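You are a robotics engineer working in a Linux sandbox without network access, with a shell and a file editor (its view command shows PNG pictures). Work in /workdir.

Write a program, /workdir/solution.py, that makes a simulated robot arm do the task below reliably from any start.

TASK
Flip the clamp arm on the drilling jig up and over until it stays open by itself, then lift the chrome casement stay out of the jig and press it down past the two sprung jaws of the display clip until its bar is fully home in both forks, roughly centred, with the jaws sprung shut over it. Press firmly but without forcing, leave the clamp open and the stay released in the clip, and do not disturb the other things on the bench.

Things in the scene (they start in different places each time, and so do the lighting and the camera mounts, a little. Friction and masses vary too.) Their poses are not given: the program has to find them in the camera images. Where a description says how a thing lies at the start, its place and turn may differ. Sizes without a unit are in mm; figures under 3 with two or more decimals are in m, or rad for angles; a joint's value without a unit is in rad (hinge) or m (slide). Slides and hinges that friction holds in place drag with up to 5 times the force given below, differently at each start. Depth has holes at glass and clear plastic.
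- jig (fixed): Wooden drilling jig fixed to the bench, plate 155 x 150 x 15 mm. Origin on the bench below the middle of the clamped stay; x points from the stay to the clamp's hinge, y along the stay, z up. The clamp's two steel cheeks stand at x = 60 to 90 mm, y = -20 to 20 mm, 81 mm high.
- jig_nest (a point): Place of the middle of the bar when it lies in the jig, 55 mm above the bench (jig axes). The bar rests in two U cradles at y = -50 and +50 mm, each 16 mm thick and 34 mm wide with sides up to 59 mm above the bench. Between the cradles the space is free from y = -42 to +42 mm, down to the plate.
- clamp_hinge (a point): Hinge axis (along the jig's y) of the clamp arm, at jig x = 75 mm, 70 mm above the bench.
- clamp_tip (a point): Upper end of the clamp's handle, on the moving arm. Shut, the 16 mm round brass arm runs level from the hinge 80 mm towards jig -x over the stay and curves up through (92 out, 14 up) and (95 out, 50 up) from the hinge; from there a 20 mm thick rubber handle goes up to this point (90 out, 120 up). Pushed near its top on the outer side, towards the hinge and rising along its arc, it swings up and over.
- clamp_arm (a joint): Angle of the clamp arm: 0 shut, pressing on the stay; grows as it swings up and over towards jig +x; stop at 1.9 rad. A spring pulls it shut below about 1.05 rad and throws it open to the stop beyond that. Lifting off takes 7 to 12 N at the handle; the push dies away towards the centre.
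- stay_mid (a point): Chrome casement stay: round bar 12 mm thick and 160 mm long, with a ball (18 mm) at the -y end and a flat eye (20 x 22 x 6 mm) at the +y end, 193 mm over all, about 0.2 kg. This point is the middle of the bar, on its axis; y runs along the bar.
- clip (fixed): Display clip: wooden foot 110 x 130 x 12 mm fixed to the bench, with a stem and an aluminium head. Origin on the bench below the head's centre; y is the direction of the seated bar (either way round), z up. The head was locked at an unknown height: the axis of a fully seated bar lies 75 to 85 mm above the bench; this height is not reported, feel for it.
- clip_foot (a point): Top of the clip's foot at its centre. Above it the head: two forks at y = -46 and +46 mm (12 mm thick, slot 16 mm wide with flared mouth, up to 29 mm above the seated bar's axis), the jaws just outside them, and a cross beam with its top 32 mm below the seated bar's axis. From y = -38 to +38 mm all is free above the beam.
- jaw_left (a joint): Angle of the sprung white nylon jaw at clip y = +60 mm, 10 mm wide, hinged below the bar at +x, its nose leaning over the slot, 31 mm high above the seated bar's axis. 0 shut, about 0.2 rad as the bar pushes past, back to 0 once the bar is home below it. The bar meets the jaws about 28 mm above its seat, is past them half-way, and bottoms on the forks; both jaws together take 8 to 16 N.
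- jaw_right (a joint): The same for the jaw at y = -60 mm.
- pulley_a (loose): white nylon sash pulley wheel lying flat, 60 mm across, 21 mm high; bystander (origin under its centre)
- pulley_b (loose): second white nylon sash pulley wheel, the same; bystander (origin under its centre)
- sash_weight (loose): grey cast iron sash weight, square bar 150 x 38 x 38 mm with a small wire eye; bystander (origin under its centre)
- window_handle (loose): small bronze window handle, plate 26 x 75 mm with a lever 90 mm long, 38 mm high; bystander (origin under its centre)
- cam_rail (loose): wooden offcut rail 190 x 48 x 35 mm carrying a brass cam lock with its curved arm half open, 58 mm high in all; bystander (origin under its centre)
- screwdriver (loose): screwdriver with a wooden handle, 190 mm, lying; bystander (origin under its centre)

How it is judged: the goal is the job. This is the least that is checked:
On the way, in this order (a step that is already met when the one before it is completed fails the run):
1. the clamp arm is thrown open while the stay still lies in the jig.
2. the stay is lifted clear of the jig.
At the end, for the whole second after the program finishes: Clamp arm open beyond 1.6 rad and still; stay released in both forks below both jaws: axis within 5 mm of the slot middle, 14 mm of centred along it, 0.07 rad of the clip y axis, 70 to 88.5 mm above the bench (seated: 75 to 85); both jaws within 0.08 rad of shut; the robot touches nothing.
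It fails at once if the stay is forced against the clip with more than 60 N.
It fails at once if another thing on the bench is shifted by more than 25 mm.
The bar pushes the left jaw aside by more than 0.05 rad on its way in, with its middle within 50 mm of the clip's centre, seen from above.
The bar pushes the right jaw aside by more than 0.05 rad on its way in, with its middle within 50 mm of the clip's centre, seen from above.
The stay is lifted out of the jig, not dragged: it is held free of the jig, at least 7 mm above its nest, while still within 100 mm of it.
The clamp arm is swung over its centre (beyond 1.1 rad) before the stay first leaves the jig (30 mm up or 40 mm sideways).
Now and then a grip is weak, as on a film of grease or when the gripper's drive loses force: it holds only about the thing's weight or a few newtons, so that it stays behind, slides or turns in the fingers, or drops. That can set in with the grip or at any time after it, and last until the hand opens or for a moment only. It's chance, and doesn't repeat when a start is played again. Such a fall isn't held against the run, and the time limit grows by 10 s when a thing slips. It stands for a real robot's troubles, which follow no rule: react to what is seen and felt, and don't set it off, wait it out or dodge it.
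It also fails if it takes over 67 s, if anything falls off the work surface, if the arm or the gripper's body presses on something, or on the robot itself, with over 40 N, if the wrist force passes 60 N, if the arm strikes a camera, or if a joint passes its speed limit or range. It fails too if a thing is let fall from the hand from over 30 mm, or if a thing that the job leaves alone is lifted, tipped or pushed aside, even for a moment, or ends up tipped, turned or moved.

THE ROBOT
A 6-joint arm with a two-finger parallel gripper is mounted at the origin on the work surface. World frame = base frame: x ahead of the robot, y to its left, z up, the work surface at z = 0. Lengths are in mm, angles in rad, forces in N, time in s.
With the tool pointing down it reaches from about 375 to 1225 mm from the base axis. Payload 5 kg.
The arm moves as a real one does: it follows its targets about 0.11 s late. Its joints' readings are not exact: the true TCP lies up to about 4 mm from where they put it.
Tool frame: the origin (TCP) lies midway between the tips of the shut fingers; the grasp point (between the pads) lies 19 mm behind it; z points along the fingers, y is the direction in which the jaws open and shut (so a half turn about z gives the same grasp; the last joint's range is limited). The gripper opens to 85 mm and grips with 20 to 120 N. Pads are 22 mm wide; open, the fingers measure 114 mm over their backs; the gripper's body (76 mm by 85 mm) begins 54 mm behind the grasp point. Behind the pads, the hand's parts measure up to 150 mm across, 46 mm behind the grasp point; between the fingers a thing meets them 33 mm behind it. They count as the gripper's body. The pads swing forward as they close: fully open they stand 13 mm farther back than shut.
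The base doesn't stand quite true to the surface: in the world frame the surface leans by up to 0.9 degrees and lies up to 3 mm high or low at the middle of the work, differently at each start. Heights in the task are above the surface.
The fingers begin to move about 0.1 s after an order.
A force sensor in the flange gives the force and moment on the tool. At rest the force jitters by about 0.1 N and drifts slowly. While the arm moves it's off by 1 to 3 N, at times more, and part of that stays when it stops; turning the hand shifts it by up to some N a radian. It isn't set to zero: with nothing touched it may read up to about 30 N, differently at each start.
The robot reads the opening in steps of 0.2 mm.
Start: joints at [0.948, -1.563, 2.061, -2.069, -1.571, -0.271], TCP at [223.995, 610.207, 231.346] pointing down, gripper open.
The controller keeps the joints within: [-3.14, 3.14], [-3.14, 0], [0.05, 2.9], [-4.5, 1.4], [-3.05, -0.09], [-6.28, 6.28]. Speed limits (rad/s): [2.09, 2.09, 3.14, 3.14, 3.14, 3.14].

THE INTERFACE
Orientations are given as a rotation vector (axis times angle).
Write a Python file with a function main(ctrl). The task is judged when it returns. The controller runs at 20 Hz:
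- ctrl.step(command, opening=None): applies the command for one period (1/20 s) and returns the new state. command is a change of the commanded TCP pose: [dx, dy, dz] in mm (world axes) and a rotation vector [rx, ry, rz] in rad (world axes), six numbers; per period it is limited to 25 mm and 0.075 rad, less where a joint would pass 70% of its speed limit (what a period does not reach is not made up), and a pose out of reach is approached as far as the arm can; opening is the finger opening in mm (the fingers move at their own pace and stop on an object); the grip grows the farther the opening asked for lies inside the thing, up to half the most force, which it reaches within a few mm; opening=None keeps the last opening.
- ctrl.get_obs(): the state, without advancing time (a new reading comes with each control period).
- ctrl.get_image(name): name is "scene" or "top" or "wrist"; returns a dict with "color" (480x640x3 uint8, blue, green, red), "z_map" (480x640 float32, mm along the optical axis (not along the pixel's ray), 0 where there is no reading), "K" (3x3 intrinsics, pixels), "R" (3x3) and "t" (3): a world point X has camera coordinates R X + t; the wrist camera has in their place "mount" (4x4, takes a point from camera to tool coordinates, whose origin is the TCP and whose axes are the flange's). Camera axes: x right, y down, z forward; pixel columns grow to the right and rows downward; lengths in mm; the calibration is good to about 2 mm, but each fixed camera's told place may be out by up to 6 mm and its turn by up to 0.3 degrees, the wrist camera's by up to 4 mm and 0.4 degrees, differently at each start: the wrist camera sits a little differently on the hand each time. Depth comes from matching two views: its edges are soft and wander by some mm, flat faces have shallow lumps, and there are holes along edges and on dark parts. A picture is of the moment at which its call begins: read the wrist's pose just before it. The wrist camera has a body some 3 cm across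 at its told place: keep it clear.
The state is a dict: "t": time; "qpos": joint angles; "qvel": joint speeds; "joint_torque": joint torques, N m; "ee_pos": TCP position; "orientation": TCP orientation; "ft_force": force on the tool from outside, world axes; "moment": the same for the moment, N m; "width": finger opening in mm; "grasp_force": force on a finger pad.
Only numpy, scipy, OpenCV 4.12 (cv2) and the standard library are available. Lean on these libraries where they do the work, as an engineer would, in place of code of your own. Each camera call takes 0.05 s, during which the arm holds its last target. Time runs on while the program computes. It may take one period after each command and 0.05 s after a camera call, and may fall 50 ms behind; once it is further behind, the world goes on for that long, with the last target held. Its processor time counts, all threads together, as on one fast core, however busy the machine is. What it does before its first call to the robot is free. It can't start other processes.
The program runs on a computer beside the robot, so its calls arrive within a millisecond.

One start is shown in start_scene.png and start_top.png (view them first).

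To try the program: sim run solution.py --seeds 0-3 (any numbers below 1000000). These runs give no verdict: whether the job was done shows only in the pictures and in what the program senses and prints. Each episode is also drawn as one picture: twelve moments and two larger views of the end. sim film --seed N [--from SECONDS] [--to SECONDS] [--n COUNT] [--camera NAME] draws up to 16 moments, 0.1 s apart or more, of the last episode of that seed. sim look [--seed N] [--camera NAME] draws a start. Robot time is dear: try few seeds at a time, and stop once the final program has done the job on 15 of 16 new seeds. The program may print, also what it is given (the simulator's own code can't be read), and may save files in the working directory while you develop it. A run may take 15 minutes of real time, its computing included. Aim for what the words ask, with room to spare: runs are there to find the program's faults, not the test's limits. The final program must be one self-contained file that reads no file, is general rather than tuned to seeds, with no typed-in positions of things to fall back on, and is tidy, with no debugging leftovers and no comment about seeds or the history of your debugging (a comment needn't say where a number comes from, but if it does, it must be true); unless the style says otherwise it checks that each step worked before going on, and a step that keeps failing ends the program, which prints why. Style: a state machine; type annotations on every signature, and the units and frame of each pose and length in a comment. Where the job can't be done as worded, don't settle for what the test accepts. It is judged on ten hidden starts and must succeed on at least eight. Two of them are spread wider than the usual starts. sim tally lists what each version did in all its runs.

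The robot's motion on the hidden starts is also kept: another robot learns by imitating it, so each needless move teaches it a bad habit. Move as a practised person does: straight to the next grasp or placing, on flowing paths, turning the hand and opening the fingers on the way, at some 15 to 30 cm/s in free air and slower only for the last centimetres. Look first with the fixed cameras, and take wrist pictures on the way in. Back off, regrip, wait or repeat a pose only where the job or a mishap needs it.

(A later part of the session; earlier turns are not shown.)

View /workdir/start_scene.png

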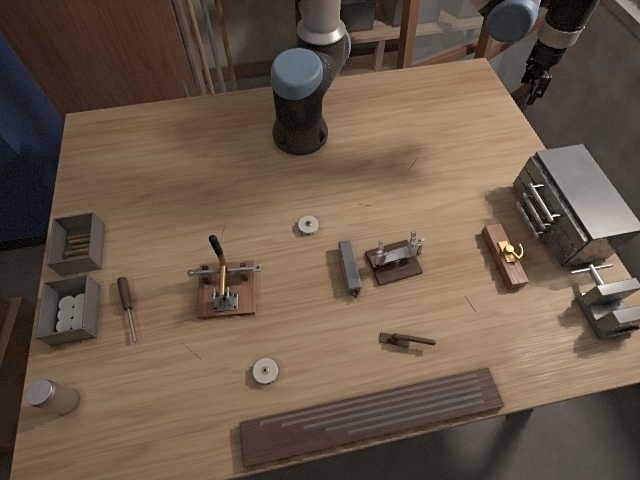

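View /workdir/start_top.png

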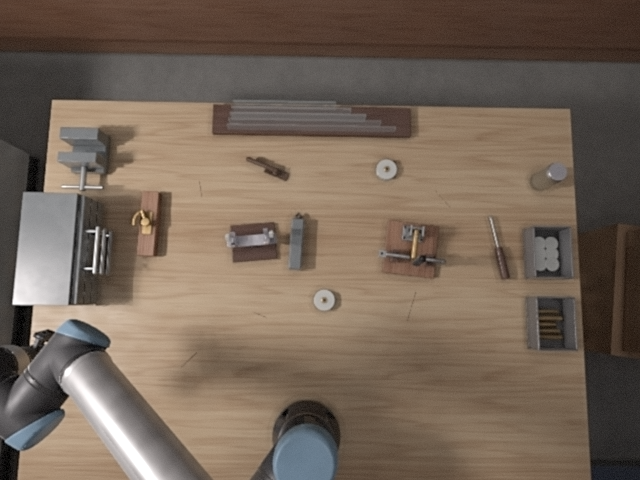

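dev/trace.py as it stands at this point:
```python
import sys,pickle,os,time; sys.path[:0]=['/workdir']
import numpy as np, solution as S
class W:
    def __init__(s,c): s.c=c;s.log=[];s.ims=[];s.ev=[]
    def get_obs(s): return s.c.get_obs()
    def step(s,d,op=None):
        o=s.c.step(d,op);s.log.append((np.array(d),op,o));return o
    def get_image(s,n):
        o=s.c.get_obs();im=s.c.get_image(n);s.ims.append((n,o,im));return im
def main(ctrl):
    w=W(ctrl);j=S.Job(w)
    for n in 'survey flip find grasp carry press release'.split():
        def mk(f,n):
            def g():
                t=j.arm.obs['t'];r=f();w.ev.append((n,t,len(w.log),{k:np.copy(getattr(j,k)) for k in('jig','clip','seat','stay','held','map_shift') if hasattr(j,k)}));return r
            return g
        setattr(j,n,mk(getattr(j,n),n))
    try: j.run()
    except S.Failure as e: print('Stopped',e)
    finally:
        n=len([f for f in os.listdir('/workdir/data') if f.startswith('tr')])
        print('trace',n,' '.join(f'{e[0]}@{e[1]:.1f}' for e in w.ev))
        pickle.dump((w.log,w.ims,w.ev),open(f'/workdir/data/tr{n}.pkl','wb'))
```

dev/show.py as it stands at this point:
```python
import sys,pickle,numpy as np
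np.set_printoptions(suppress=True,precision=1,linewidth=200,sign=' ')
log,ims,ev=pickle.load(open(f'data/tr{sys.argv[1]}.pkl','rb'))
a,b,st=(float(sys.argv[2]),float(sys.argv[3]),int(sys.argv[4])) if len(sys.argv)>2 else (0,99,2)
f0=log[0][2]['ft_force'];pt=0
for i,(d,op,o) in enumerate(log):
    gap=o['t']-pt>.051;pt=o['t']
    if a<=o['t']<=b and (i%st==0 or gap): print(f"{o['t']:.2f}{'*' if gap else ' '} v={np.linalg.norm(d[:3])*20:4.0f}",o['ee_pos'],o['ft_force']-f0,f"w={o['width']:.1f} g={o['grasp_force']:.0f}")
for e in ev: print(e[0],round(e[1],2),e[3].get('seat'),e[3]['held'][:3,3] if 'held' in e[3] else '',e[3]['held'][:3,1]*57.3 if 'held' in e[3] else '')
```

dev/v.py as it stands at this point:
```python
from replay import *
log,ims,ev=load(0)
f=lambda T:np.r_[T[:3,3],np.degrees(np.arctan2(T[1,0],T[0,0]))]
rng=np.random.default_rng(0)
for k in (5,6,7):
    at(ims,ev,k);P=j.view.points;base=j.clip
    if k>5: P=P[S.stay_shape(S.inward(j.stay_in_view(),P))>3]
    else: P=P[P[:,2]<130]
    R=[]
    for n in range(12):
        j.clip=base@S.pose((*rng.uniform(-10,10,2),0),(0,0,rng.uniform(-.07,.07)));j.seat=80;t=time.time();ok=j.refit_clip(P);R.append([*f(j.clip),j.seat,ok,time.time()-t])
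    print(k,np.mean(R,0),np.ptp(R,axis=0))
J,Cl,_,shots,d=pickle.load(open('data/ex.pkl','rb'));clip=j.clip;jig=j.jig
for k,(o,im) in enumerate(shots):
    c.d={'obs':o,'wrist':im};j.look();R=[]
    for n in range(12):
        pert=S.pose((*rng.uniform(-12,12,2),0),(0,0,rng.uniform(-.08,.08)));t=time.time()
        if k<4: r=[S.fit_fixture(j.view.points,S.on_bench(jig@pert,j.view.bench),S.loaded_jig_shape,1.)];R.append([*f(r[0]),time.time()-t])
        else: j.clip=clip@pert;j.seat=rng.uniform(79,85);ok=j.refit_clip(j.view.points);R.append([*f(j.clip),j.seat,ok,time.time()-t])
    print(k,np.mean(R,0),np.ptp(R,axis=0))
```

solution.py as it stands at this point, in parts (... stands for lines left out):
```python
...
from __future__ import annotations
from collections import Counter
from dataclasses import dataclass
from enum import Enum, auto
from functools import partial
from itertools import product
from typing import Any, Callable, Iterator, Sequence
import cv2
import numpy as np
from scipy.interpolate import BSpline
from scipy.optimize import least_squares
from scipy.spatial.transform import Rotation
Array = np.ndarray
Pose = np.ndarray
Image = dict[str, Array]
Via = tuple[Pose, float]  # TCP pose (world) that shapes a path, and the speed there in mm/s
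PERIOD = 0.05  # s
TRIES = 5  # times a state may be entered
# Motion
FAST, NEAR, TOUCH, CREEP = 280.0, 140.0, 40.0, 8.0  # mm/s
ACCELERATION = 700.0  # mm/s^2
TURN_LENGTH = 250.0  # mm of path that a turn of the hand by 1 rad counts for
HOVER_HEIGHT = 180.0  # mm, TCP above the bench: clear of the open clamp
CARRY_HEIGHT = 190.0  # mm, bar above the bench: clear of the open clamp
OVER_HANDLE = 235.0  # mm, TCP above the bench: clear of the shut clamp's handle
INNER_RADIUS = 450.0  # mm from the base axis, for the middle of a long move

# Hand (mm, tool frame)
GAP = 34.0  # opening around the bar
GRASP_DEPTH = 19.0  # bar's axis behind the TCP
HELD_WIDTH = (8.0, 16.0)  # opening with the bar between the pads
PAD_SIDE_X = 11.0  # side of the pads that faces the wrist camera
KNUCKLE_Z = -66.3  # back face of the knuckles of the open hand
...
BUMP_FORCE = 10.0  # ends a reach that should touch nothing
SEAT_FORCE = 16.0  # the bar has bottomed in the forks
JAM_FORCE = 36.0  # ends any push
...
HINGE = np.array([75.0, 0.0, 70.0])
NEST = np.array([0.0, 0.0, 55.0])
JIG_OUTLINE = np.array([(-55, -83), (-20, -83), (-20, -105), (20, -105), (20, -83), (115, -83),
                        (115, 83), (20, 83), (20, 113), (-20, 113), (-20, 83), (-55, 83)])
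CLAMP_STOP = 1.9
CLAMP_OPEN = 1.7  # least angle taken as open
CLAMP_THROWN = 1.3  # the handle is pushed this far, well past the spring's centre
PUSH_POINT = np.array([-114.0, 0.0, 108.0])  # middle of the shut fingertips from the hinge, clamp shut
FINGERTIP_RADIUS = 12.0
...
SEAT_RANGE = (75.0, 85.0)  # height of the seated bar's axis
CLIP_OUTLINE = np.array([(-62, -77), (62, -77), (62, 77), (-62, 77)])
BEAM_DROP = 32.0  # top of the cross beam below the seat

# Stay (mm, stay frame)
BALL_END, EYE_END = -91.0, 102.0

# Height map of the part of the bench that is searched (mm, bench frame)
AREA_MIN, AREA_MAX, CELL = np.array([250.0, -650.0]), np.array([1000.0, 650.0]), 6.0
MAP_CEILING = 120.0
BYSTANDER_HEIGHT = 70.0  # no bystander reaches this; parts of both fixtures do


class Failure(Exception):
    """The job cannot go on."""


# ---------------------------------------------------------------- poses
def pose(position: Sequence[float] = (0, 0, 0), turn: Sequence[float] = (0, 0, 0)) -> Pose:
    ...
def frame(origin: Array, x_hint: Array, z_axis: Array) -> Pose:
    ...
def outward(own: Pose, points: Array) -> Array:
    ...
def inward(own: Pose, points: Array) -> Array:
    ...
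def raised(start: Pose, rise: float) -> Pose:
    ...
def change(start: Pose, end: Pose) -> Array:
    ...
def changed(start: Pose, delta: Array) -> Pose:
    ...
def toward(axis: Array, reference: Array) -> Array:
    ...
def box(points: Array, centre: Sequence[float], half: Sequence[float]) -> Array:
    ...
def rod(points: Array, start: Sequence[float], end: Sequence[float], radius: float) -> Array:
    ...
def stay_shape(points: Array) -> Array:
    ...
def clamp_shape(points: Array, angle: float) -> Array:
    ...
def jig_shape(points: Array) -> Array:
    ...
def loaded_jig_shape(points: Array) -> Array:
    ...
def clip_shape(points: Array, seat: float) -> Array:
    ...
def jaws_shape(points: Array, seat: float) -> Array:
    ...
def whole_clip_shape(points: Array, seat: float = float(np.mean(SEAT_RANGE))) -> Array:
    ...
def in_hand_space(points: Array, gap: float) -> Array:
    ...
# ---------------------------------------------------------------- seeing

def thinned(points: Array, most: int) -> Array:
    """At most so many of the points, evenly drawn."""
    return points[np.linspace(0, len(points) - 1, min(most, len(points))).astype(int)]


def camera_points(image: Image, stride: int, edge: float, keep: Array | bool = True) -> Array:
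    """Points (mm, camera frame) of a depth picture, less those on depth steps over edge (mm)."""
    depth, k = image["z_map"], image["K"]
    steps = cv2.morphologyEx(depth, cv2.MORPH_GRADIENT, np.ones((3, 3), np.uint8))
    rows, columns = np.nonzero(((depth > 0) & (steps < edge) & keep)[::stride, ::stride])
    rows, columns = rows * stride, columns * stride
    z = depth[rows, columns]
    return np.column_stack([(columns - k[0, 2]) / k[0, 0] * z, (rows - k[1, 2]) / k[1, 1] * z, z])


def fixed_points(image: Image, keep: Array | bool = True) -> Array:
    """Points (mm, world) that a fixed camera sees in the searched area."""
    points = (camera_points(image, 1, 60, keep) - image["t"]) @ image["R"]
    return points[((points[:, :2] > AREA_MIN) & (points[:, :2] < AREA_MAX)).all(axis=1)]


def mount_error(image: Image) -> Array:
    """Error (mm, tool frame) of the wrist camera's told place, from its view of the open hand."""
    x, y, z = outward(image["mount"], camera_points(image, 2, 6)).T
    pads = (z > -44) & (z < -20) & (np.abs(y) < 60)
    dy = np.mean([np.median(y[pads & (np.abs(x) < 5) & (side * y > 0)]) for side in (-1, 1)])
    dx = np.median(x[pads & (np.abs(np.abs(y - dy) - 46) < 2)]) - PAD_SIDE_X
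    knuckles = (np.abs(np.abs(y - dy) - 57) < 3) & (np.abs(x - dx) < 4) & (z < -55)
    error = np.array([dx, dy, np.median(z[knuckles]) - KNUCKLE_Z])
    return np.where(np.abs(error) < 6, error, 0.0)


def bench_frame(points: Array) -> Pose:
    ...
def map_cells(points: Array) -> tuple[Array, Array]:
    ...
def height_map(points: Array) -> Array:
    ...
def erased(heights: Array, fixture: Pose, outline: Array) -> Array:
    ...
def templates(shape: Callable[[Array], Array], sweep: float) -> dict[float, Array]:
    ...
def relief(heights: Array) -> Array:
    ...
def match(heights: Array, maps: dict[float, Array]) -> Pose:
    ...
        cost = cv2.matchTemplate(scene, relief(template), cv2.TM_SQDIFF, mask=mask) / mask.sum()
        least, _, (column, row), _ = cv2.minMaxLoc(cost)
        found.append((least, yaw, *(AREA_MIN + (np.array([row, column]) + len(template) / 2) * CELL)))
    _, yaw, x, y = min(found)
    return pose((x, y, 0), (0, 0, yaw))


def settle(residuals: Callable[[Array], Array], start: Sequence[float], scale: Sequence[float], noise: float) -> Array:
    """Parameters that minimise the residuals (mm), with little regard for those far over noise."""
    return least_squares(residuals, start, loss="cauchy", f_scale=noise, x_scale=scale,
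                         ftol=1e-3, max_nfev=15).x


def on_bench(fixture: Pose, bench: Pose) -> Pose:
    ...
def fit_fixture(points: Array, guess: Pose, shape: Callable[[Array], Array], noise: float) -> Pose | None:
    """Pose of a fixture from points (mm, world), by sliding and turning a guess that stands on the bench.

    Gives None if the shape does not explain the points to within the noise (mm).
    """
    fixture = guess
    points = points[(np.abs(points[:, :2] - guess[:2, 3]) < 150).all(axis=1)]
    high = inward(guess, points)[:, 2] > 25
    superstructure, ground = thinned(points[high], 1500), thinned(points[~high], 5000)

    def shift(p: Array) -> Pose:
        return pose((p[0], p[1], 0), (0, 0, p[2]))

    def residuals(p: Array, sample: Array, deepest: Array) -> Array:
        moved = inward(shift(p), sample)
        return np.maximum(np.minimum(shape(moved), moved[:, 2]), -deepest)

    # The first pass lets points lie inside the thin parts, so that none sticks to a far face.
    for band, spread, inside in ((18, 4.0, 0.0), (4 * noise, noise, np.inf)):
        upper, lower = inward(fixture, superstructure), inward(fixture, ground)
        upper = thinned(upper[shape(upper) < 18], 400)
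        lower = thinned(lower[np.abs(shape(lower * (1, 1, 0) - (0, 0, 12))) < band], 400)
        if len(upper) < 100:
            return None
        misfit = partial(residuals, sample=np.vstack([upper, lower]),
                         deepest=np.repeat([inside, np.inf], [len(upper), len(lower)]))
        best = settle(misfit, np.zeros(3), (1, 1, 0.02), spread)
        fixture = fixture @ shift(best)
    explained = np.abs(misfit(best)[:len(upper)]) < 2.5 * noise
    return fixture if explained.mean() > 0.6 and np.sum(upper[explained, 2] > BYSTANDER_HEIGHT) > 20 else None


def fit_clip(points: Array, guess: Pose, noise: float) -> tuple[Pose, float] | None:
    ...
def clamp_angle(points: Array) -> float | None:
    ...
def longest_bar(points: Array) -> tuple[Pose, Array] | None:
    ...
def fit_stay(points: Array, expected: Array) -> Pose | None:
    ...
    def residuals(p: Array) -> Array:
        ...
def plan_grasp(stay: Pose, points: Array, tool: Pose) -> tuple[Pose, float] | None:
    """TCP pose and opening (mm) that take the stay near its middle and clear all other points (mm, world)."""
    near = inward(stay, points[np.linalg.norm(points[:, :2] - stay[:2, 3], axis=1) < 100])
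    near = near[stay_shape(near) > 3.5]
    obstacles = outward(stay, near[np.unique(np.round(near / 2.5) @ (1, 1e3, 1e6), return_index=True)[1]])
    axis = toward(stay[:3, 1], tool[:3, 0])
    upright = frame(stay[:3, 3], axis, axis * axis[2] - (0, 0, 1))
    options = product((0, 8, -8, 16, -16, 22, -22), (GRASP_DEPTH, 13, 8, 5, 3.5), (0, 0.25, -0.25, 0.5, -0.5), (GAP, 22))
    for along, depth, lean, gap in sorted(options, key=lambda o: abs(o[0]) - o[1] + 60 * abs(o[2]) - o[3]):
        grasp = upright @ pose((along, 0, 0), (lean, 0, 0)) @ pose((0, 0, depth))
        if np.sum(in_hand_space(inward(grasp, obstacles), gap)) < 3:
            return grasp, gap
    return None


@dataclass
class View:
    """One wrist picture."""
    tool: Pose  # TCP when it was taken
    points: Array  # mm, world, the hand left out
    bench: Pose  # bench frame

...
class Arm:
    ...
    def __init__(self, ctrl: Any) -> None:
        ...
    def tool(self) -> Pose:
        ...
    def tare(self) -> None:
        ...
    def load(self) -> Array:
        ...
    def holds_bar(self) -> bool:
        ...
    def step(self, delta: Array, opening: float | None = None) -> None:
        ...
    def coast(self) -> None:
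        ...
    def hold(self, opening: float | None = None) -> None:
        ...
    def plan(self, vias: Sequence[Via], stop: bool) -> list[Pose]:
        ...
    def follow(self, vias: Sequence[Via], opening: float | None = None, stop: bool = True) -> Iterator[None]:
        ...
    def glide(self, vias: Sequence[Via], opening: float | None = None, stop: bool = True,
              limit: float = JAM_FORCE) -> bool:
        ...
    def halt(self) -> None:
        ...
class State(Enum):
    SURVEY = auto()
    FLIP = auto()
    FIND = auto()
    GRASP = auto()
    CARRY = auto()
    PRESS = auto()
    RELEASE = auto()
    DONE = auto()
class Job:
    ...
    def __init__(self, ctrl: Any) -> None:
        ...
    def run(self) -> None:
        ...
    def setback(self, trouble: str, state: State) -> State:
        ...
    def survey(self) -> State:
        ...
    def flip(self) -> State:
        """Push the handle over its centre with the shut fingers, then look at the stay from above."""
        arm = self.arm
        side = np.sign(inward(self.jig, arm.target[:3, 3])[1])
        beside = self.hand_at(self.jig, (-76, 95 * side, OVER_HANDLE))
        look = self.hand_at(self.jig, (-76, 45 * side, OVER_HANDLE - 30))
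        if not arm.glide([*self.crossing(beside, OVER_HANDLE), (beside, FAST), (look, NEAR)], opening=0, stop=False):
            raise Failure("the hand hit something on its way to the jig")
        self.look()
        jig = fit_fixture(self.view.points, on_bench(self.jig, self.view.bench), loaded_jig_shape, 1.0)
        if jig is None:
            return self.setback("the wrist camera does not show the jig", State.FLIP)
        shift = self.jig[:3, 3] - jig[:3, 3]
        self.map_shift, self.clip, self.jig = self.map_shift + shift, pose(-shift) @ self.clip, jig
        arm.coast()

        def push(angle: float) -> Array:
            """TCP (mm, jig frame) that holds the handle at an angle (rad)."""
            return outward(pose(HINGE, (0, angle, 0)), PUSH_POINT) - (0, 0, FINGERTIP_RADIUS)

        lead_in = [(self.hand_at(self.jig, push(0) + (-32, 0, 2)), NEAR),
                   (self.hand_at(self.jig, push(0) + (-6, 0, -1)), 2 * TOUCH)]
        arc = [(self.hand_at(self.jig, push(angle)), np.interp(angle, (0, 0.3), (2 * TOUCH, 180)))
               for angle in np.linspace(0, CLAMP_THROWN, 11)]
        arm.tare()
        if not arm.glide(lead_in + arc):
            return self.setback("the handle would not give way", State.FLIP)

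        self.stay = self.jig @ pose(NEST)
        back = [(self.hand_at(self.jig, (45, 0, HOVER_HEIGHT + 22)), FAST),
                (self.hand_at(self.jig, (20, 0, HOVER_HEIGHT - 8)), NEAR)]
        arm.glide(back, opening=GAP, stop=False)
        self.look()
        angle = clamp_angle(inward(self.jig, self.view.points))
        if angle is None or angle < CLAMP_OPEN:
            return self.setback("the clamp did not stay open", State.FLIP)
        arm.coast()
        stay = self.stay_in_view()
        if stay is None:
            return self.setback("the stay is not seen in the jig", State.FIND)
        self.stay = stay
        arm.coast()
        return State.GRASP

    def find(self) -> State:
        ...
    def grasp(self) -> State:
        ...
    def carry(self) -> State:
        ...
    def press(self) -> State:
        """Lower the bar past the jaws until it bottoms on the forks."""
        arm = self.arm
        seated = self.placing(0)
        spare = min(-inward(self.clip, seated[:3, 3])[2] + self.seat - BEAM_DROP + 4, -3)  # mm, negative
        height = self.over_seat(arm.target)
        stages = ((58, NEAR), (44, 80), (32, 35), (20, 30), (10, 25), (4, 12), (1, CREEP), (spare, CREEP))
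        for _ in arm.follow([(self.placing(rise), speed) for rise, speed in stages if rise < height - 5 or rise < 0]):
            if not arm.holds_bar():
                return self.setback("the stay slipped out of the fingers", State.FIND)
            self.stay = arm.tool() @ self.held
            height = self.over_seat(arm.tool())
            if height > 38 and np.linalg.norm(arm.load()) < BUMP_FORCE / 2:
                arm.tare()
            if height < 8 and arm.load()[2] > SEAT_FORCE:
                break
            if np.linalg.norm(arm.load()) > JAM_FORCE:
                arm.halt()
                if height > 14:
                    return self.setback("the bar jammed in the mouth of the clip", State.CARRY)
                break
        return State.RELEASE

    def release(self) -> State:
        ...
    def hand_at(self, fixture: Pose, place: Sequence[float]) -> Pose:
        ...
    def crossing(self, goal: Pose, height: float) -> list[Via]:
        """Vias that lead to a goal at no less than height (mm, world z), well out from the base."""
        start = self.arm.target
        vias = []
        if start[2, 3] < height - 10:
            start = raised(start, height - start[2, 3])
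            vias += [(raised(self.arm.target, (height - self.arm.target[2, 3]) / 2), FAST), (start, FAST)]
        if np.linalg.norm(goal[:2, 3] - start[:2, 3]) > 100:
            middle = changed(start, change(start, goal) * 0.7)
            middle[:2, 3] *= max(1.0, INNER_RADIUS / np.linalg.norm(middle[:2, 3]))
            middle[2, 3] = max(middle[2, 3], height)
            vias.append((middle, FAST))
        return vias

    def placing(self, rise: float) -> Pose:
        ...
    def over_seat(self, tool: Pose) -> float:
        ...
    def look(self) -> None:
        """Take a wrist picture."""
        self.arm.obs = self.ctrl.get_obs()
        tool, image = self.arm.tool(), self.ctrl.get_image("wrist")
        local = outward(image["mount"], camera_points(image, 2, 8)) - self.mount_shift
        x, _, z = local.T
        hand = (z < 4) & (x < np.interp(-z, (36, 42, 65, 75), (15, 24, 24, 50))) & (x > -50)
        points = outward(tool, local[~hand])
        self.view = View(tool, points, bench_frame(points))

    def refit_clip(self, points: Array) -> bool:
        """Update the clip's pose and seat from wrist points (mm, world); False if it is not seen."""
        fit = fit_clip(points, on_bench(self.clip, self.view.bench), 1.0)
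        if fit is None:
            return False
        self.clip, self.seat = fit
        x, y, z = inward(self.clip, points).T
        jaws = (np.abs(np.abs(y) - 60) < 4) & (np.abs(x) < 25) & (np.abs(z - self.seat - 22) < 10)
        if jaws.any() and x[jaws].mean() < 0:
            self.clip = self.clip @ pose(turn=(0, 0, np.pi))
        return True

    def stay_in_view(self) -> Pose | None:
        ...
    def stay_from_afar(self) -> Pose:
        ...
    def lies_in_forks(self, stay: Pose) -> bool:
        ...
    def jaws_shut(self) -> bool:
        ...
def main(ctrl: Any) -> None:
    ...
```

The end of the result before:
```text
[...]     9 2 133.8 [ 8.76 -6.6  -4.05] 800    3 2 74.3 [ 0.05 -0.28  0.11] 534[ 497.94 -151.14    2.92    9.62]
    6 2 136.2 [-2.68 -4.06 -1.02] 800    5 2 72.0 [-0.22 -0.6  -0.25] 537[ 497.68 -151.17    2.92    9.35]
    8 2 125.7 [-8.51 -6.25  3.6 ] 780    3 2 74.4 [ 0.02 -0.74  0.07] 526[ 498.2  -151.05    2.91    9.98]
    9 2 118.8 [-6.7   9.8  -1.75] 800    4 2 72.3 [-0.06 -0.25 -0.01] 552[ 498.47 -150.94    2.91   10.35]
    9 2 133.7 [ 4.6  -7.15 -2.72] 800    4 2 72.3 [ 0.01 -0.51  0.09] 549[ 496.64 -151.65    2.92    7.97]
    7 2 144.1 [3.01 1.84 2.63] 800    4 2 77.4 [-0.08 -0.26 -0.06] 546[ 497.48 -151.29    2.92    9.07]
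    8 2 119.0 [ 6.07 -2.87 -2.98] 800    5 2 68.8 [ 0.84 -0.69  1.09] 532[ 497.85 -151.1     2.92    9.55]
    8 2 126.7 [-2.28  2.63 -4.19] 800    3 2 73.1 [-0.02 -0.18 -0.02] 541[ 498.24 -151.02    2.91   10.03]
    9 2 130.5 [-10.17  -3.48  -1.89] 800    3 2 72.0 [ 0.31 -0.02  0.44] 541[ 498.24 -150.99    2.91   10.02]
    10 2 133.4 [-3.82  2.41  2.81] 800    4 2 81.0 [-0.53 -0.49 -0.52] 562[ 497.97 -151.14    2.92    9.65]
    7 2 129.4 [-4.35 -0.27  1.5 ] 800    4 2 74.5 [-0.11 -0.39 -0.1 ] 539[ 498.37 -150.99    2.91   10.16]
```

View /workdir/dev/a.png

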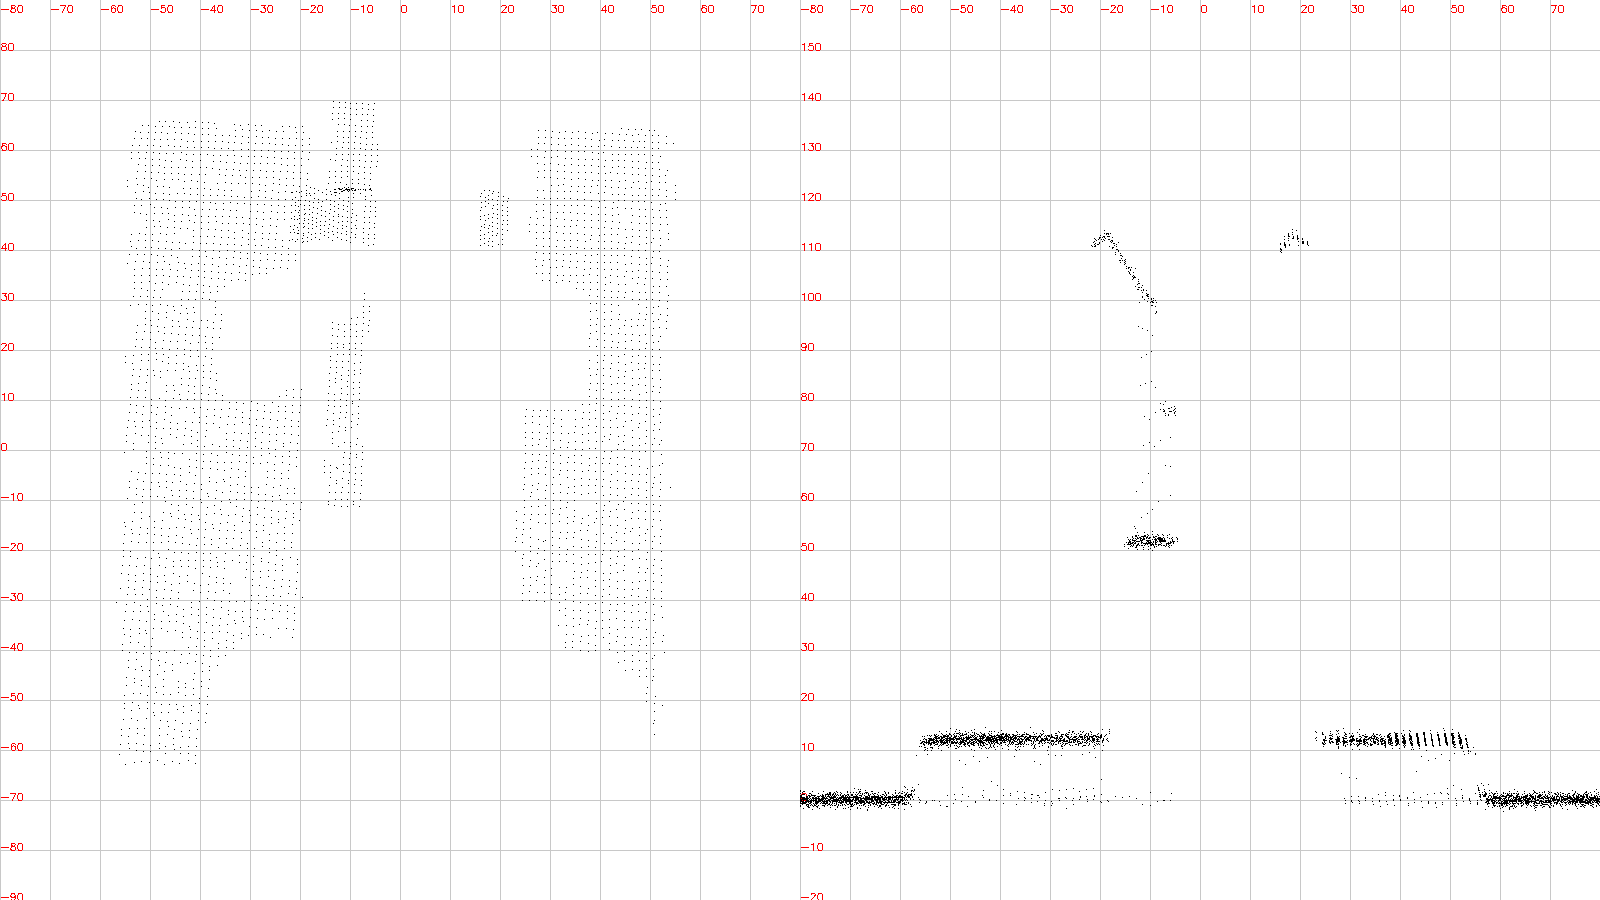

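```bash
cd /workdir; python3 - <<'E'
s=open('solution.py').read()
def rep(a,b):
    global s
    assert s.count(a)==1,a
    s=s.replace(a,b)
rep('''def camera_points(image: Image, stride: int, edge: float, keep: Array | bool = True) -> Array:
    """Points (mm, camera frame) of a depth picture, less those on depth steps over edge (mm)."""''','''def camera_points(image: Image, stride: int, edge: tuple[float, float], keep: Array | bool = True) -> Array:
    """Points (mm, camera frame) of a depth picture around which the depth varies within edge (mm)."""''')
rep('((depth > 0) & (steps < edge) & keep)','((depth > 0) & (steps >= edge[0]) & (steps < edge[1]) & keep)')
rep('camera_points(image, 1, 60, keep)','camera_points(image, 1, (0, 60), keep)')
rep('camera_points(image, 2, 6)','camera_points(image, 2, (0, 6))')
rep('''        local = outward(image["mount"], camera_points(image, 2, 8)) - self.mount_shift
        x, _, z = local.T
        hand = (z < 4) & (x < np.interp(-z, (36, 42, 65, 75), (15, 24, 24, 50))) & (x > -50)
        points = outward(tool, local[~hand])
        self.view = View(tool, points, bench_frame(points))
''','''        mount = pose(-self.mount_shift) @ image["mount"]
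        local = outward(mount, camera_points(image, 2, (0, 8)))
        x, _, z = local.T
        hand = (z < 4) & (x < np.interp(-z, (36, 42, 65, 75), (15, 24, 24, 50))) & (x > -50)
        points = outward(tool, local[~hand])
        bench = bench_frame(points)
        edges = outward(tool @ mount, camera_points(image, 2, (8, 22)))
        self.view = View(tool, points, edges[inward(bench, edges)[:, 2] < RIM_HEIGHTS[1]], bench)
''')
rep('''    bench: Pose  # bench frame
''','''    rims: Array  # mm, world, on the soft edges of low things such as the fixtures' plates
    bench: Pose  # bench frame
''')
rep('''    high = inward(guess, points)[:, 2] > 25
    superstructure, ground = thinned(points[high], 1500), thinned(points[~high], 5000)
''','''    height = inward(guess, points)[:, 2]
    superstructure = thinned(points[height > 25], 1500)
    rim = (height > RIM_HEIGHTS[0]) & (height < RIM_HEIGHTS[1])
    ground = np.vstack([thinned(points[height <= 25], 4000), thinned(points[rim], 1500)])
''')
rep('''Sequence[float], noise: float) -> Array:''','''Sequence[float], noise: float) -> Array:''')
rep('''MAP_CEILING = 120.0
''','''MAP_CEILING = 120.0
RIM_HEIGHTS = (3.0, 9.0)  # points between these lie on the side of a plate
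''')
rep('''        jig = fit_fixture(self.view.points, on_bench(self.jig, self.view.bench), loaded_jig_shape, 1.0)''','''        points = np.vstack([self.view.points, self.view.rims])
        jig = fit_fixture(points, on_bench(self.jig, self.view.bench), loaded_jig_shape, 1.0)''')
rep('fit_clip(points, on_bench(self.clip','fit_clip(np.vstack([points, self.view.rims]), on_bench(self.clip')
open('solution.py','w').write(s)
E
sed -i 's/S.fit_fixture(j.view.points,/S.fit_fixture(np.vstack([j.view.points,j.view.rims]),/' dev/v.py
OMP_NUM_THREADS=1 python3 dev/v.py
```

```text
5 [ 497.47 -151.33    2.92    9.1    83.76    1.      0.03] [0.12 0.06 0.   0.13 0.11 0.   0.01]
6 [ 497.36 -151.4     2.79    9.21   83.85    1.      0.03] [0.18 0.09 0.   0.18 0.07 0.   0.01]
7 [ 497.23 -151.11    2.82    8.99   83.74    1.      0.03] [0.07 0.1  0.   0.1  0.1  0.   0.01]
0 [509.13 163.31   5.56 -19.46   0.04] [0.06 0.07 0.   0.1  0.01]
1 [509.32 163.33   5.36 -19.4    0.04] [0.13 0.1  0.   0.13 0.01]
2 [509.78 163.45   5.37 -19.47   0.04] [0.12 0.09 0.   0.09 0.01]
3 [509.29 163.37   5.36 -19.29   0.04] [0.16 0.09 0.   0.12 0.01]
4 [ 496.9  -151.85    3.01    9.31   83.76    1.      0.03] [0.16 0.08 0.   0.11 0.03 0.   0.01]
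5 [ 497.39 -151.31    2.94    9.26   83.82    1.      0.03] [0.15 0.07 0.   0.08 0.01 0.   0.01]
6 [ 497.72 -151.18    2.93    9.38   83.77    1.      0.02] [0.23 0.09 0.   0.15 0.03 0.   0.  ]
7 [ 497.09 -151.04    2.57    9.24   83.76    1.      0.03] [0.1  0.05 0.   0.16 0.02 0.   0.01]
8 [ 497.43 -150.86    2.26    9.29   83.78    1.      0.03] [0.05 0.12 0.   0.05 0.05 0.   0.01]
9 [ 497.31 -150.98    3.04    9.09   83.78    1.      0.03] [0.07 0.05 0.   0.04 0.08 0.   0.01]
```

```bash
cd /workdir; sim run dev/trace.py --seeds 1-6
```

```text
seed 1: ran (14.83 s, 0.13 s of it while the program computed)
  peaks (forces smoothed over 0.04 s; joint_speed as a share of its limit): {'wrist_N': 17.54, 'joint_speed': 0.37}
  printed:
    13.5 s: the stay is home, 0.4 mm across, -1.5 mm along, 0.0 mm over the seat at 78.5 mm
    trace 2 survey@0.0 flip@0.0 grasp@6.4 carry@7.7 press@10.3 release@12.5
seed 2: ran (13.82 s, 0.12 s of it while the program computed)
  peaks (forces smoothed over 0.04 s; joint_speed as a share of its limit): {'wrist_N': 25.64, 'joint_speed': 0.27}
  printed:
    12.5 s: the stay is home, 1.1 mm across, -1.0 mm along, -0.3 mm over the seat at 79.3 mm
    trace 4 survey@0.0 flip@0.0 grasp@5.4 carry@6.7 press@9.3 release@11.5
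seed 3: ran (14.6 s, 0.1 s of it while the program computed)
  peaks (forces smoothed over 0.04 s; joint_speed as a share of its limit): {'wrist_N': 20.08, 'joint_speed': 0.32}
  printed:
    13.2 s: the stay is home, 0.5 mm across, -1.7 mm along, -0.2 mm over the seat at 79.4 mm
    trace 3 survey@0.0 flip@0.0 grasp@6.7 carry@7.9 press@10.1 release@12.2
seed 4: ran (13.22 s, 0.12 s of it while the program computed)
  peaks (forces smoothed over 0.04 s; joint_speed as a share of its limit): {'wrist_N': 20.03, 'joint_speed': 0.25}
  printed:
    11.9 s: the stay is home, 0.3 mm across, -1.2 mm along, -0.1 mm over the seat at 79.5 mm
    trace 1 survey@0.0 flip@0.0 grasp@5.4 carry@6.7 press@8.7 release@10.9
seed 5: ran (14.27 s, 0.17 s of it while the program computed)
  peaks (forces smoothed over 0.04 s; joint_speed as a share of its limit): {'wrist_N': 17.16, 'joint_speed': 0.35}
  printed:
    12.9 s: the stay is home, 0.3 mm across, -2.1 mm along, 0.1 mm over the seat at 79.5 mm
    trace 5 survey@0.0 flip@0.0 grasp@6.3 carry@7.6 press@9.8 release@11.9
seed 6: ran (13.13 s, 0.13 s of it while the program computed)
  peaks (forces smoothed over 0.04 s; joint_speed as a share of its limit): {'wrist_N': 19.48, 'joint_speed': 0.29}
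  printed:
    11.8 s: the stay is home, 0.7 mm across, -1.6 mm along, 0.1 mm over the seat at 75.3 mm
    trace 6 survey@0.0 flip@0.0 grasp@4.9 carry@6.1 press@8.6 release@10.8
seed 1 drawn, picture: /workdir/pics/film_20_1.png
seed 2 drawn, picture: /workdir/pics/film_20_2.png
seed 3 drawn, picture: /workdir/pics/film_20_3.png
seed 4 drawn, picture: /workdir/pics/film_20_4.png
seed 5 drawn, picture: /workdir/pics/film_20_5.png
seed 6 drawn, picture: /workdir/pics/film_20_6.png
6 run
```

```bash
cd /workdir; python3 dev/show.py 4 9.2 12 1; cat > dev/paths.py <<'E'
import sys,pickle,numpy as np,cv2
sys.path[:0]=['/workdir']
import solution as S
rows=[]
for n in sys.argv[1:]:
    log,ims,ev=pickle.load(open(f'data/tr{n}.pkl','rb'));J=ev[1][3]['jig']
    P=S.inward(J,np.array([o['ee_pos'] for _,_,o in log]));t=np.array([o['t'] for _,_,o in log])
    a=np.full((300,500,3),255,np.uint8);b=np.full((300,700,3),255,np.uint8);c=b.copy()
    for p,ti in zip(P,t):
        col=(int(255*ti/t[-1]),0,int(255-255*ti/t[-1]))
        cv2.circle(a,(int(p[0]+250),int(290-p[2])),1,col,-1);cv2.circle(b,(int(p[1]*.55+350),int(150-p[0]*.55)),1,col,-1)
    v=np.linalg.norm(np.diff(P,axis=0),axis=1)/np.diff(t);cv2.polylines(c,[np.c_[t[1:]*690/t[-1],295-v*.9].astype(np.int32)],False,(0,0,0))
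    rows.append(np.hstack([a,b,c]))
cv2.imwrite('dev/a.png',np.vstack(rows))
E
python3 dev/paths.py 1 2 3 4 6
```

View /workdir/dev/a.png

```text
9.27* v= 112 [ 477.8 -283.5  140.6] [ 0.7 -0.7 -2.2] w=10.0 g=58
9.32  v= 129 [ 477.4 -285.9  137.7] [ 0.3 -0.4 -0.6] w=10.0 g=58
9.37  v= 116 [ 477.  -288.6  133.6] [ 0.4 -0.6 -0.9] w=10.0 g=58
9.42  v= 114 [ 476.5 -290.7  128.7] [ 0.1 -1.6 -1.1] w=10.0 g=58
9.47  v= 123 [ 476.1 -291.6  123.2] [ 0.9 -0.9 -1.7] w=10.0 g=58
9.52  v= 101 [ 475.9 -291.7  117.4] [ 0.2 -1.7 -2.2] w=10.0 g=58
9.57  v=  82 [ 475.8 -291.6  111.9] [ 1.1 -1.  -2.2] w=10.0 g=58
9.62  v=  67 [ 475.7 -291.5  106.9] [ 0.2 -0.9 -2.4] w=10.0 g=58
9.67  v=  56 [ 475.7 -291.4  102.7] [ 0.8 -0.3 -2.1] w=10.0 g=58
9.72  v=  47 [ 475.7 -291.4   99.2] [ 1.3 -1.  -1.5] w=10.0 g=58
9.77  v=  42 [ 475.7 -291.4   96.3] [ 0.4 -1.  -2.2] w=10.0 g=58
9.82  v=  38 [ 475.7 -291.4   93.8] [ 0.1 -1.1 -2.6] w=10.0 g=58
9.87  v=  35 [ 475.7 -291.4   91.7] [ 0.5 -0.6 -2.1] w=10.0 g=58
9.92  v=  33 [ 475.8 -291.4   89.7] [ 0.2 -1.4 -2.2] w=10.0 g=58
9.97  v=  32 [ 475.8 -291.4   87.9] [-4.6  0.   2.8] w=10.0 g=59
10.02  v=  32 [ 475.6 -291.3   86.2] [-5.7  1.3  3.6] w=10.0 g=59
10.07  v=  31 [ 475.6 -291.3   84.6] [-6.1  1.2  4.5] w=10.0 g=59
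10.12  v=  30 [ 475.6 -291.3   83. ] [-6.5  1.1  4.5] w=10.0 g=59
10.17  v=  30 [ 475.5 -291.3   81.4] [-7.8  1.7  6.5] w=10.0 g=59
10.22  v=  29 [ 475.5 -291.3   79.9] [-9.1  2.1  8.2] w=10.0 g=59
10.27  v=  28 [ 475.5 -291.3   78.5] [-10.4   2.3   9.6] w=10.0 g=60
10.32  v=  28 [ 475.5 -291.3   77. ] [-11.7   3.1  11.7] w=10.0 g=60
10.37  v=  27 [ 475.5 -291.4   75.7] [-13.8   3.2  14.2] w=10.0 g=60
10.42  v=  26 [ 475.4 -291.3   74.2] [-13.1   3.3   9.2] w=10.0 g=60
10.47  v=  25 [ 475.3 -291.1   72.7] [-11.7   2.9   3.7] w=10.0 g=59
10.52  v=  23 [ 475.2 -290.9   71.2] [-5.7  1.7 -2.5] w=10.0 g=58
10.57  v=  22 [ 475.5 -291.    70.1] [-2.9  0.7  1. ] w=10.0 g=59
10.62  v=  20 [ 475.7 -291.2   69.2] [-5.1  2.3  7.7] w=10.0 g=60
10.67  v=  18 [ 475.8 -291.4   68.3] [-6.3  3.6 13. ] w=10.0 g=60
10.72  v=  16 [ 475.9 -291.5   67.5] [-6.1  2.8 12.3] w=10.0 g=60
10.77  v=  15 [ 475.9 -291.5   66.5] [-5.1  0.7  8.5] w=10.0 g=60
10.82  v=  13 [ 475.9 -291.5   65.7] [-5.6 -0.1  9.4] w=10.0 g=60
10.87  v=  12 [ 476.  -291.5   65. ] [-5.4 -0.5  8.6] w=10.0 g=60
10.92  v=  11 [ 476.  -291.6   64.3] [-4.6 -1.1  8.3] w=10.0 g=60
10.97  v=  10 [ 476.  -291.6   63.7] [-4.  -1.2  7.5] w=10.0 g=60
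11.02  v=  10 [ 476.  -291.6   63.2] [-3.4 -2.5  4.5] w=10.0 g=59
11.07  v=   9 [ 476.  -291.5   62.5] [-2.8 -1.9  4.7] w=10.0 g=59
11.12  v=   9 [ 476.  -291.5   62.1] [-3.  -1.8  6.5] w=10.0 g=59
11.17  v=   9 [ 476.1 -291.5   61.6] [-2.2 -1.3  4.7] w=10.0 g=59
11.22  v=   9 [ 476.1 -291.6   61.2] [-2.3 -1.7  6.8] w=10.0 g=59
11.27  v=   9 [ 476.2 -291.6   60.8] [-1.8 -1.9  8. ] w=10.0 g=59
11.32  v=   9 [ 476.3 -291.8   60.5] [ 0.3 -2.1 10.6] w=10.0 g=59
11.37  v=   9 [ 476.5 -291.9   60.2] [-0.1 -1.3 12.2] w=10.0 g=59
11.42  v=   9 [ 476.6 -291.9   59.9] [-0.5 -1.  13.8] w=10.0 g=60
11.47  v=   8 [ 476.6 -292.    59.5] [-2.8  1.8 23.7] w=10.0 g=61
11.52  v=  37 [ 476.9 -292.2   59.5] [-3.2  3.9 28.2] w=10.0 g=61
11.57  v=   0 [ 477.  -292.3   59.7] [-1.3  1.7 14.6] w=10.0 g=60
11.62  v=   0 [ 477.  -292.3   59.9] [-0.8  2.  12.5] w=10.0 g=60
11.67  v=   0 [ 476.9 -292.2   59.8] [ 0.5 -1.   0.1] w=15.8 g=0
11.72  v=   0 [ 476.7 -292.1   59.6] [ 0.7 -1.   0.6] w=23.3 g=0
11.77  v=  18 [ 476.7 -292.    59.6] [ 0.6 -1.   0.4] w=30.6 g=0
11.82  v=  53 [ 476.6 -292.    59.9] [ 0.8 -1.2  0.1] w=34.0 g=0
11.87  v=  87 [ 476.5 -291.9   61.2] [ 0.8 -1.1 -0.5] w=34.0 g=0
11.92  v= 122 [ 476.5 -291.9   63.8] [ 0.6 -0.8 -0.5] w=34.0 g=0
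11.97  v= 151 [ 476.5 -291.8   68.1] [ 0.7 -0.2 -0.4] w=34.0 g=0
survey 0.0 78.28535742972213  
flip 0.0 78.28535742972213  
grasp 5.42 78.28535742972213 [ -0.    0.  -18.9] [ 57.3   0.    0. ]
carry 6.67 79.38165356148737 [ -0.6   0.  -18.2] [57.3  0.2 -0. ]
press 9.27 79.38165356148737 [ -0.6   0.  -18.2] [57.3  0.2 -0. ]
release 11.47 79.33169504248892 [ -0.6   0.  -18.2] [57.3  0.2 -0. ]
```

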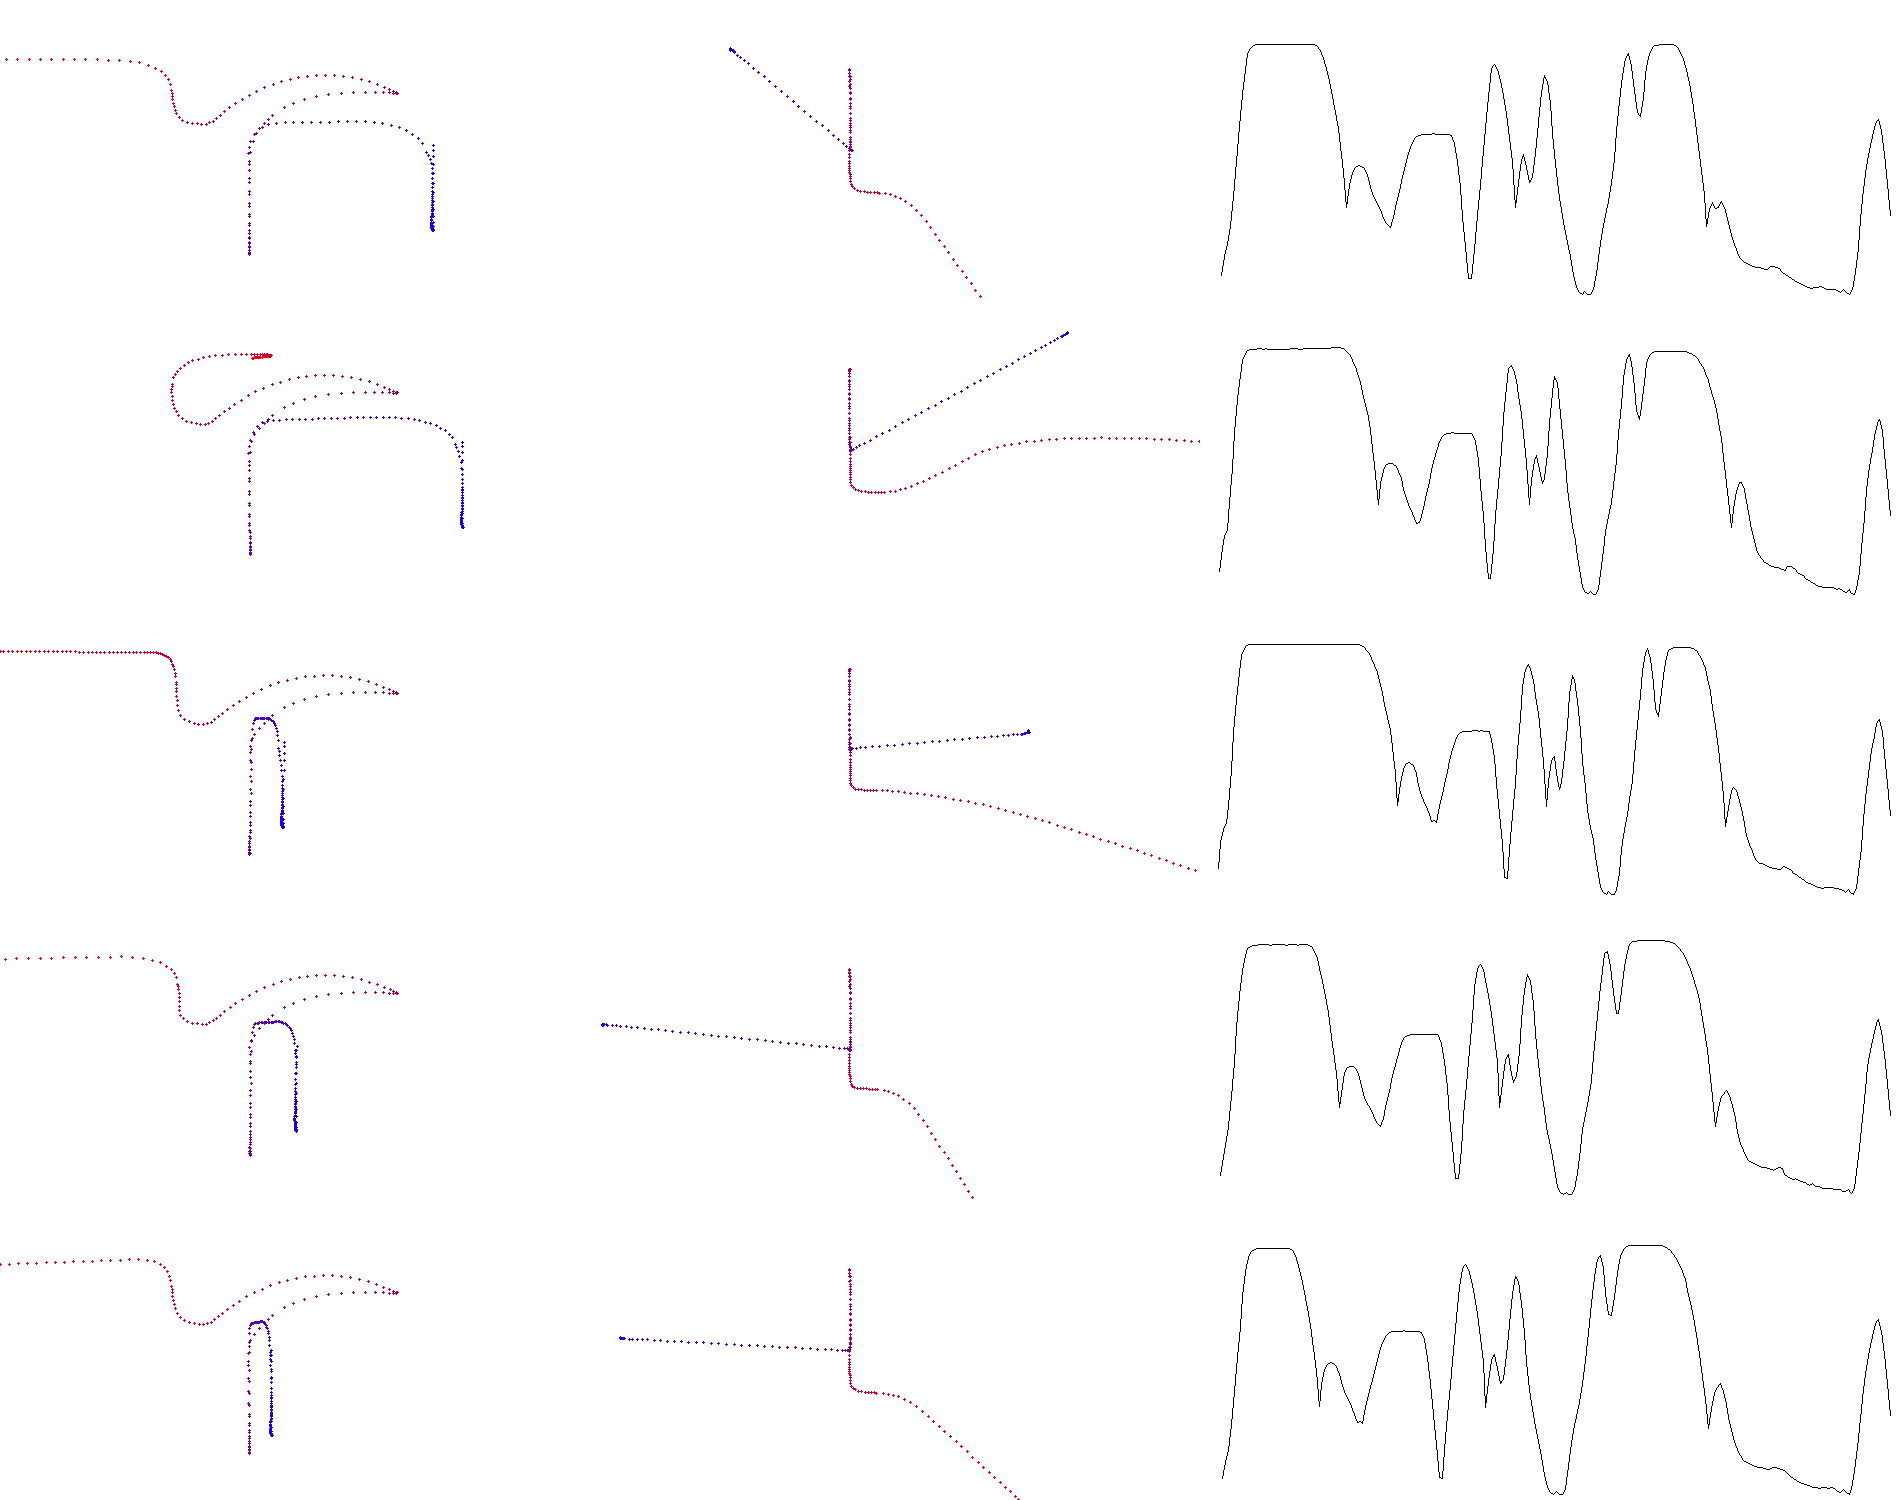

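```bash
cd /workdir; python3 - <<'E'
s=open('solution.py').read()
def rep(a,b):
    global s
    assert s.count(a)==1,a
    s=s.replace(a,b)
rep('''        if np.linalg.norm(goal[:2, 3] - start[:2, 3]) > 100:
            middle = changed(start, change(start, goal) * 0.7)
            middle[:2, 3] *= max(1.0, INNER_RADIUS / np.linalg.norm(middle[:2, 3]))
            middle[2, 3] = max(middle[2, 3], height)
            vias.append((middle, FAST))
''','''        if np.linalg.norm(goal[:2, 3] - start[:2, 3]) > 200:
            middle = changed(start, change(start, goal) * 0.6)
            middle[:2, 3] *= max(1.0, INNER_RADIUS / np.linalg.norm(middle[:2, 3]))
            vias.append((middle, FAST))
''')
rep('INNER_RADIUS = 450.0','INNER_RADIUS = 410.0')
rep('''            if height < 8 and arm.load()[2] > SEAT_FORCE:''','''            if height < 10 and arm.load()[2] > SEAT_FORCE + 2 * max(height - 1, 0):  # higher up, the jaws still rub''')
open('solution.py','w').write(s)
E
cat > dev/inj.py <<'E'
import sys,os; sys.path[:0]=['/workdir','/workdir/dev']
import numpy as np, trace_w as T
def main(ctrl):
    modes=open('/workdir/dev/modes').read().split()
    k=0
    while True:
        try: os.close(os.open(f'/workdir/data/lock{k}',os.O_CREAT|os.O_EXCL));break
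        except FileExistsError: k+=1
    kind,t0,dur,op=modes[k%len(modes)].split(',');t0,dur,op=float(t0),float(dur),float(op);print('INJECT',kind,t0,dur,op)
    class I:
        g=None;last=None;t=0;done=False
        get_obs=staticmethod(ctrl.get_obs);get_image=staticmethod(ctrl.get_image)
        def step(s,d,o=None):
            if o is not None: s.last=o
            if s.g is None and T.CUR[0]==kind: s.g=s.t
            o=s.last
            if s.g is not None and not s.done:
                if o>0 or s.t-s.g>t0+dur: s.done=True
                elif s.t-s.g>=t0: o=op
            r=ctrl.step(d,o);s.t=r['t'];return r
    T.main(I())
E
sed 's/t=j.arm.obs\[.t.\];r=f()/CUR[0]=n;t=j.arm.obs["t"];r=f()/; s/^class W:/CUR=[None]\nclass W:/' dev/trace.py > dev/trace_w.py
echo "carry,0,0.5,14 carry,0.7,0.25,14 carry,1.3,0.25,14 carry,1.7,0.25,14 press,0.5,9,11.5 press,0.1,0.25,14" > dev/modes; rm -f data/lock*; sim run dev/inj.py --seeds 7-12
```

```text
seed 7: ran (18.21 s, 0.16 s of it while the program computed)
  peaks (forces smoothed over 0.04 s; joint_speed as a share of its limit): {'wrist_N': 20.15, 'joint_speed': 0.31}
  printed:
    INJECT carry 0.0 0.5 14.0
    8.2 s: the stay slipped out of the fingers
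    16.9 s: the stay is home, 0.6 mm across, -1.7 mm along, -0.1 mm over the seat at 77.7 mm
    trace 7 survey@0.0 flip@0.0 grasp@6.3 carry@7.5 find@8.2 grasp@10.0 carry@11.4 press@13.7 release@15.9
seed 8: ran (17.99 s, 0.14 s of it while the program computed)
  peaks (forces smoothed over 0.04 s; joint_speed as a share of its limit): {'wrist_N': 18.31, 'joint_speed': 0.31}
  printed:
    INJECT carry 1.7 0.25 14.0
    8.5 s: the stay slipped out of the fingers
    16.6 s: the stay is home, 0.2 mm across, -2.8 mm along, -0.1 mm over the seat at 77.0 mm
    trace 9 survey@0.0 flip@0.0 grasp@5.1 carry@6.4 find@8.5 grasp@10.0 carry@11.6 press@13.4 release@15.6
seed 9: ran (15.64 s, 0.14 s of it while the program computed)
  peaks (forces smoothed over 0.04 s; joint_speed as a share of its limit): {'wrist_N': 20.21, 'joint_speed': 0.38}
  printed:
    INJECT carry 1.3 0.25 14.0
    9.0 s: the wrist camera does not show the clip
    9.1 s: the stay slipped out of the fingers
    14.3 s: the stay is home, 0.0 mm across, 0.8 mm along, -0.2 mm over the seat at 75.2 mm
    trace 8 survey@0.0 flip@0.0 grasp@6.1 carry@7.3 carry@9.0 find@9.1 grasp@10.3 press@11.7 release@13.3
seed 10: ran (17.52 s, 0.17 s of it while the program computed)
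  peaks (forces smoothed over 0.04 s; joint_speed as a share of its limit): {'wrist_N': 18.95, 'joint_speed': 0.27}
  printed:
    INJECT carry 0.7 0.25 14.0
    7.8 s: the stay slipped out of the fingers
    16.2 s: the stay is home, 0.6 mm across, -1.2 mm along, -0.1 mm over the seat at 80.9 mm
    trace 10 survey@0.0 flip@0.0 grasp@5.4 carry@6.7 find@7.8 grasp@9.3 carry@10.7 press@13.0 release@15.2
seed 11: ran (14.78 s, 0.13 s of it while the program computed)
  peaks (forces smoothed over 0.04 s; joint_speed as a share of its limit): {'wrist_N': 19.51, 'joint_speed': 0.3}
  printed:
    INJECT press 0.5 9.0 11.5
    13.4 s: the stay is home, 1.4 mm across, -1.9 mm along, 0.0 mm over the seat at 81.9 mm
    trace 11 survey@0.0 flip@0.0 grasp@5.2 carry@6.5 press@9.5 release@12.4
seed 12: ran (13.73 s, 0.13 s of it while the program computed)
  peaks (forces smoothed over 0.04 s; joint_speed as a share of its limit): {'wrist_N': 40.24, 'joint_speed': 0.3}
  printed:
    INJECT press 0.1 0.25 14.0
    12.4 s: the stay is home, 2.1 mm across, -0.7 mm along, -0.1 mm over the seat at 76.1 mm
    trace 12 survey@0.0 flip@0.0 grasp@6.3 carry@7.5 press@10.1 release@11.4
seed 7 drawn, picture: /workdir/pics/film_26_7.png
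seed 8 drawn, picture: /workdir/pics/film_26_8.png
seed 9 drawn, picture: /workdir/pics/film_26_9.png
seed 10 drawn, picture: /workdir/pics/film_26_10.png
seed 11 drawn, picture: /workdir/pics/film_26_11.png
seed 12 drawn, picture: /workdir/pics/film_26_12.png
6 run
```

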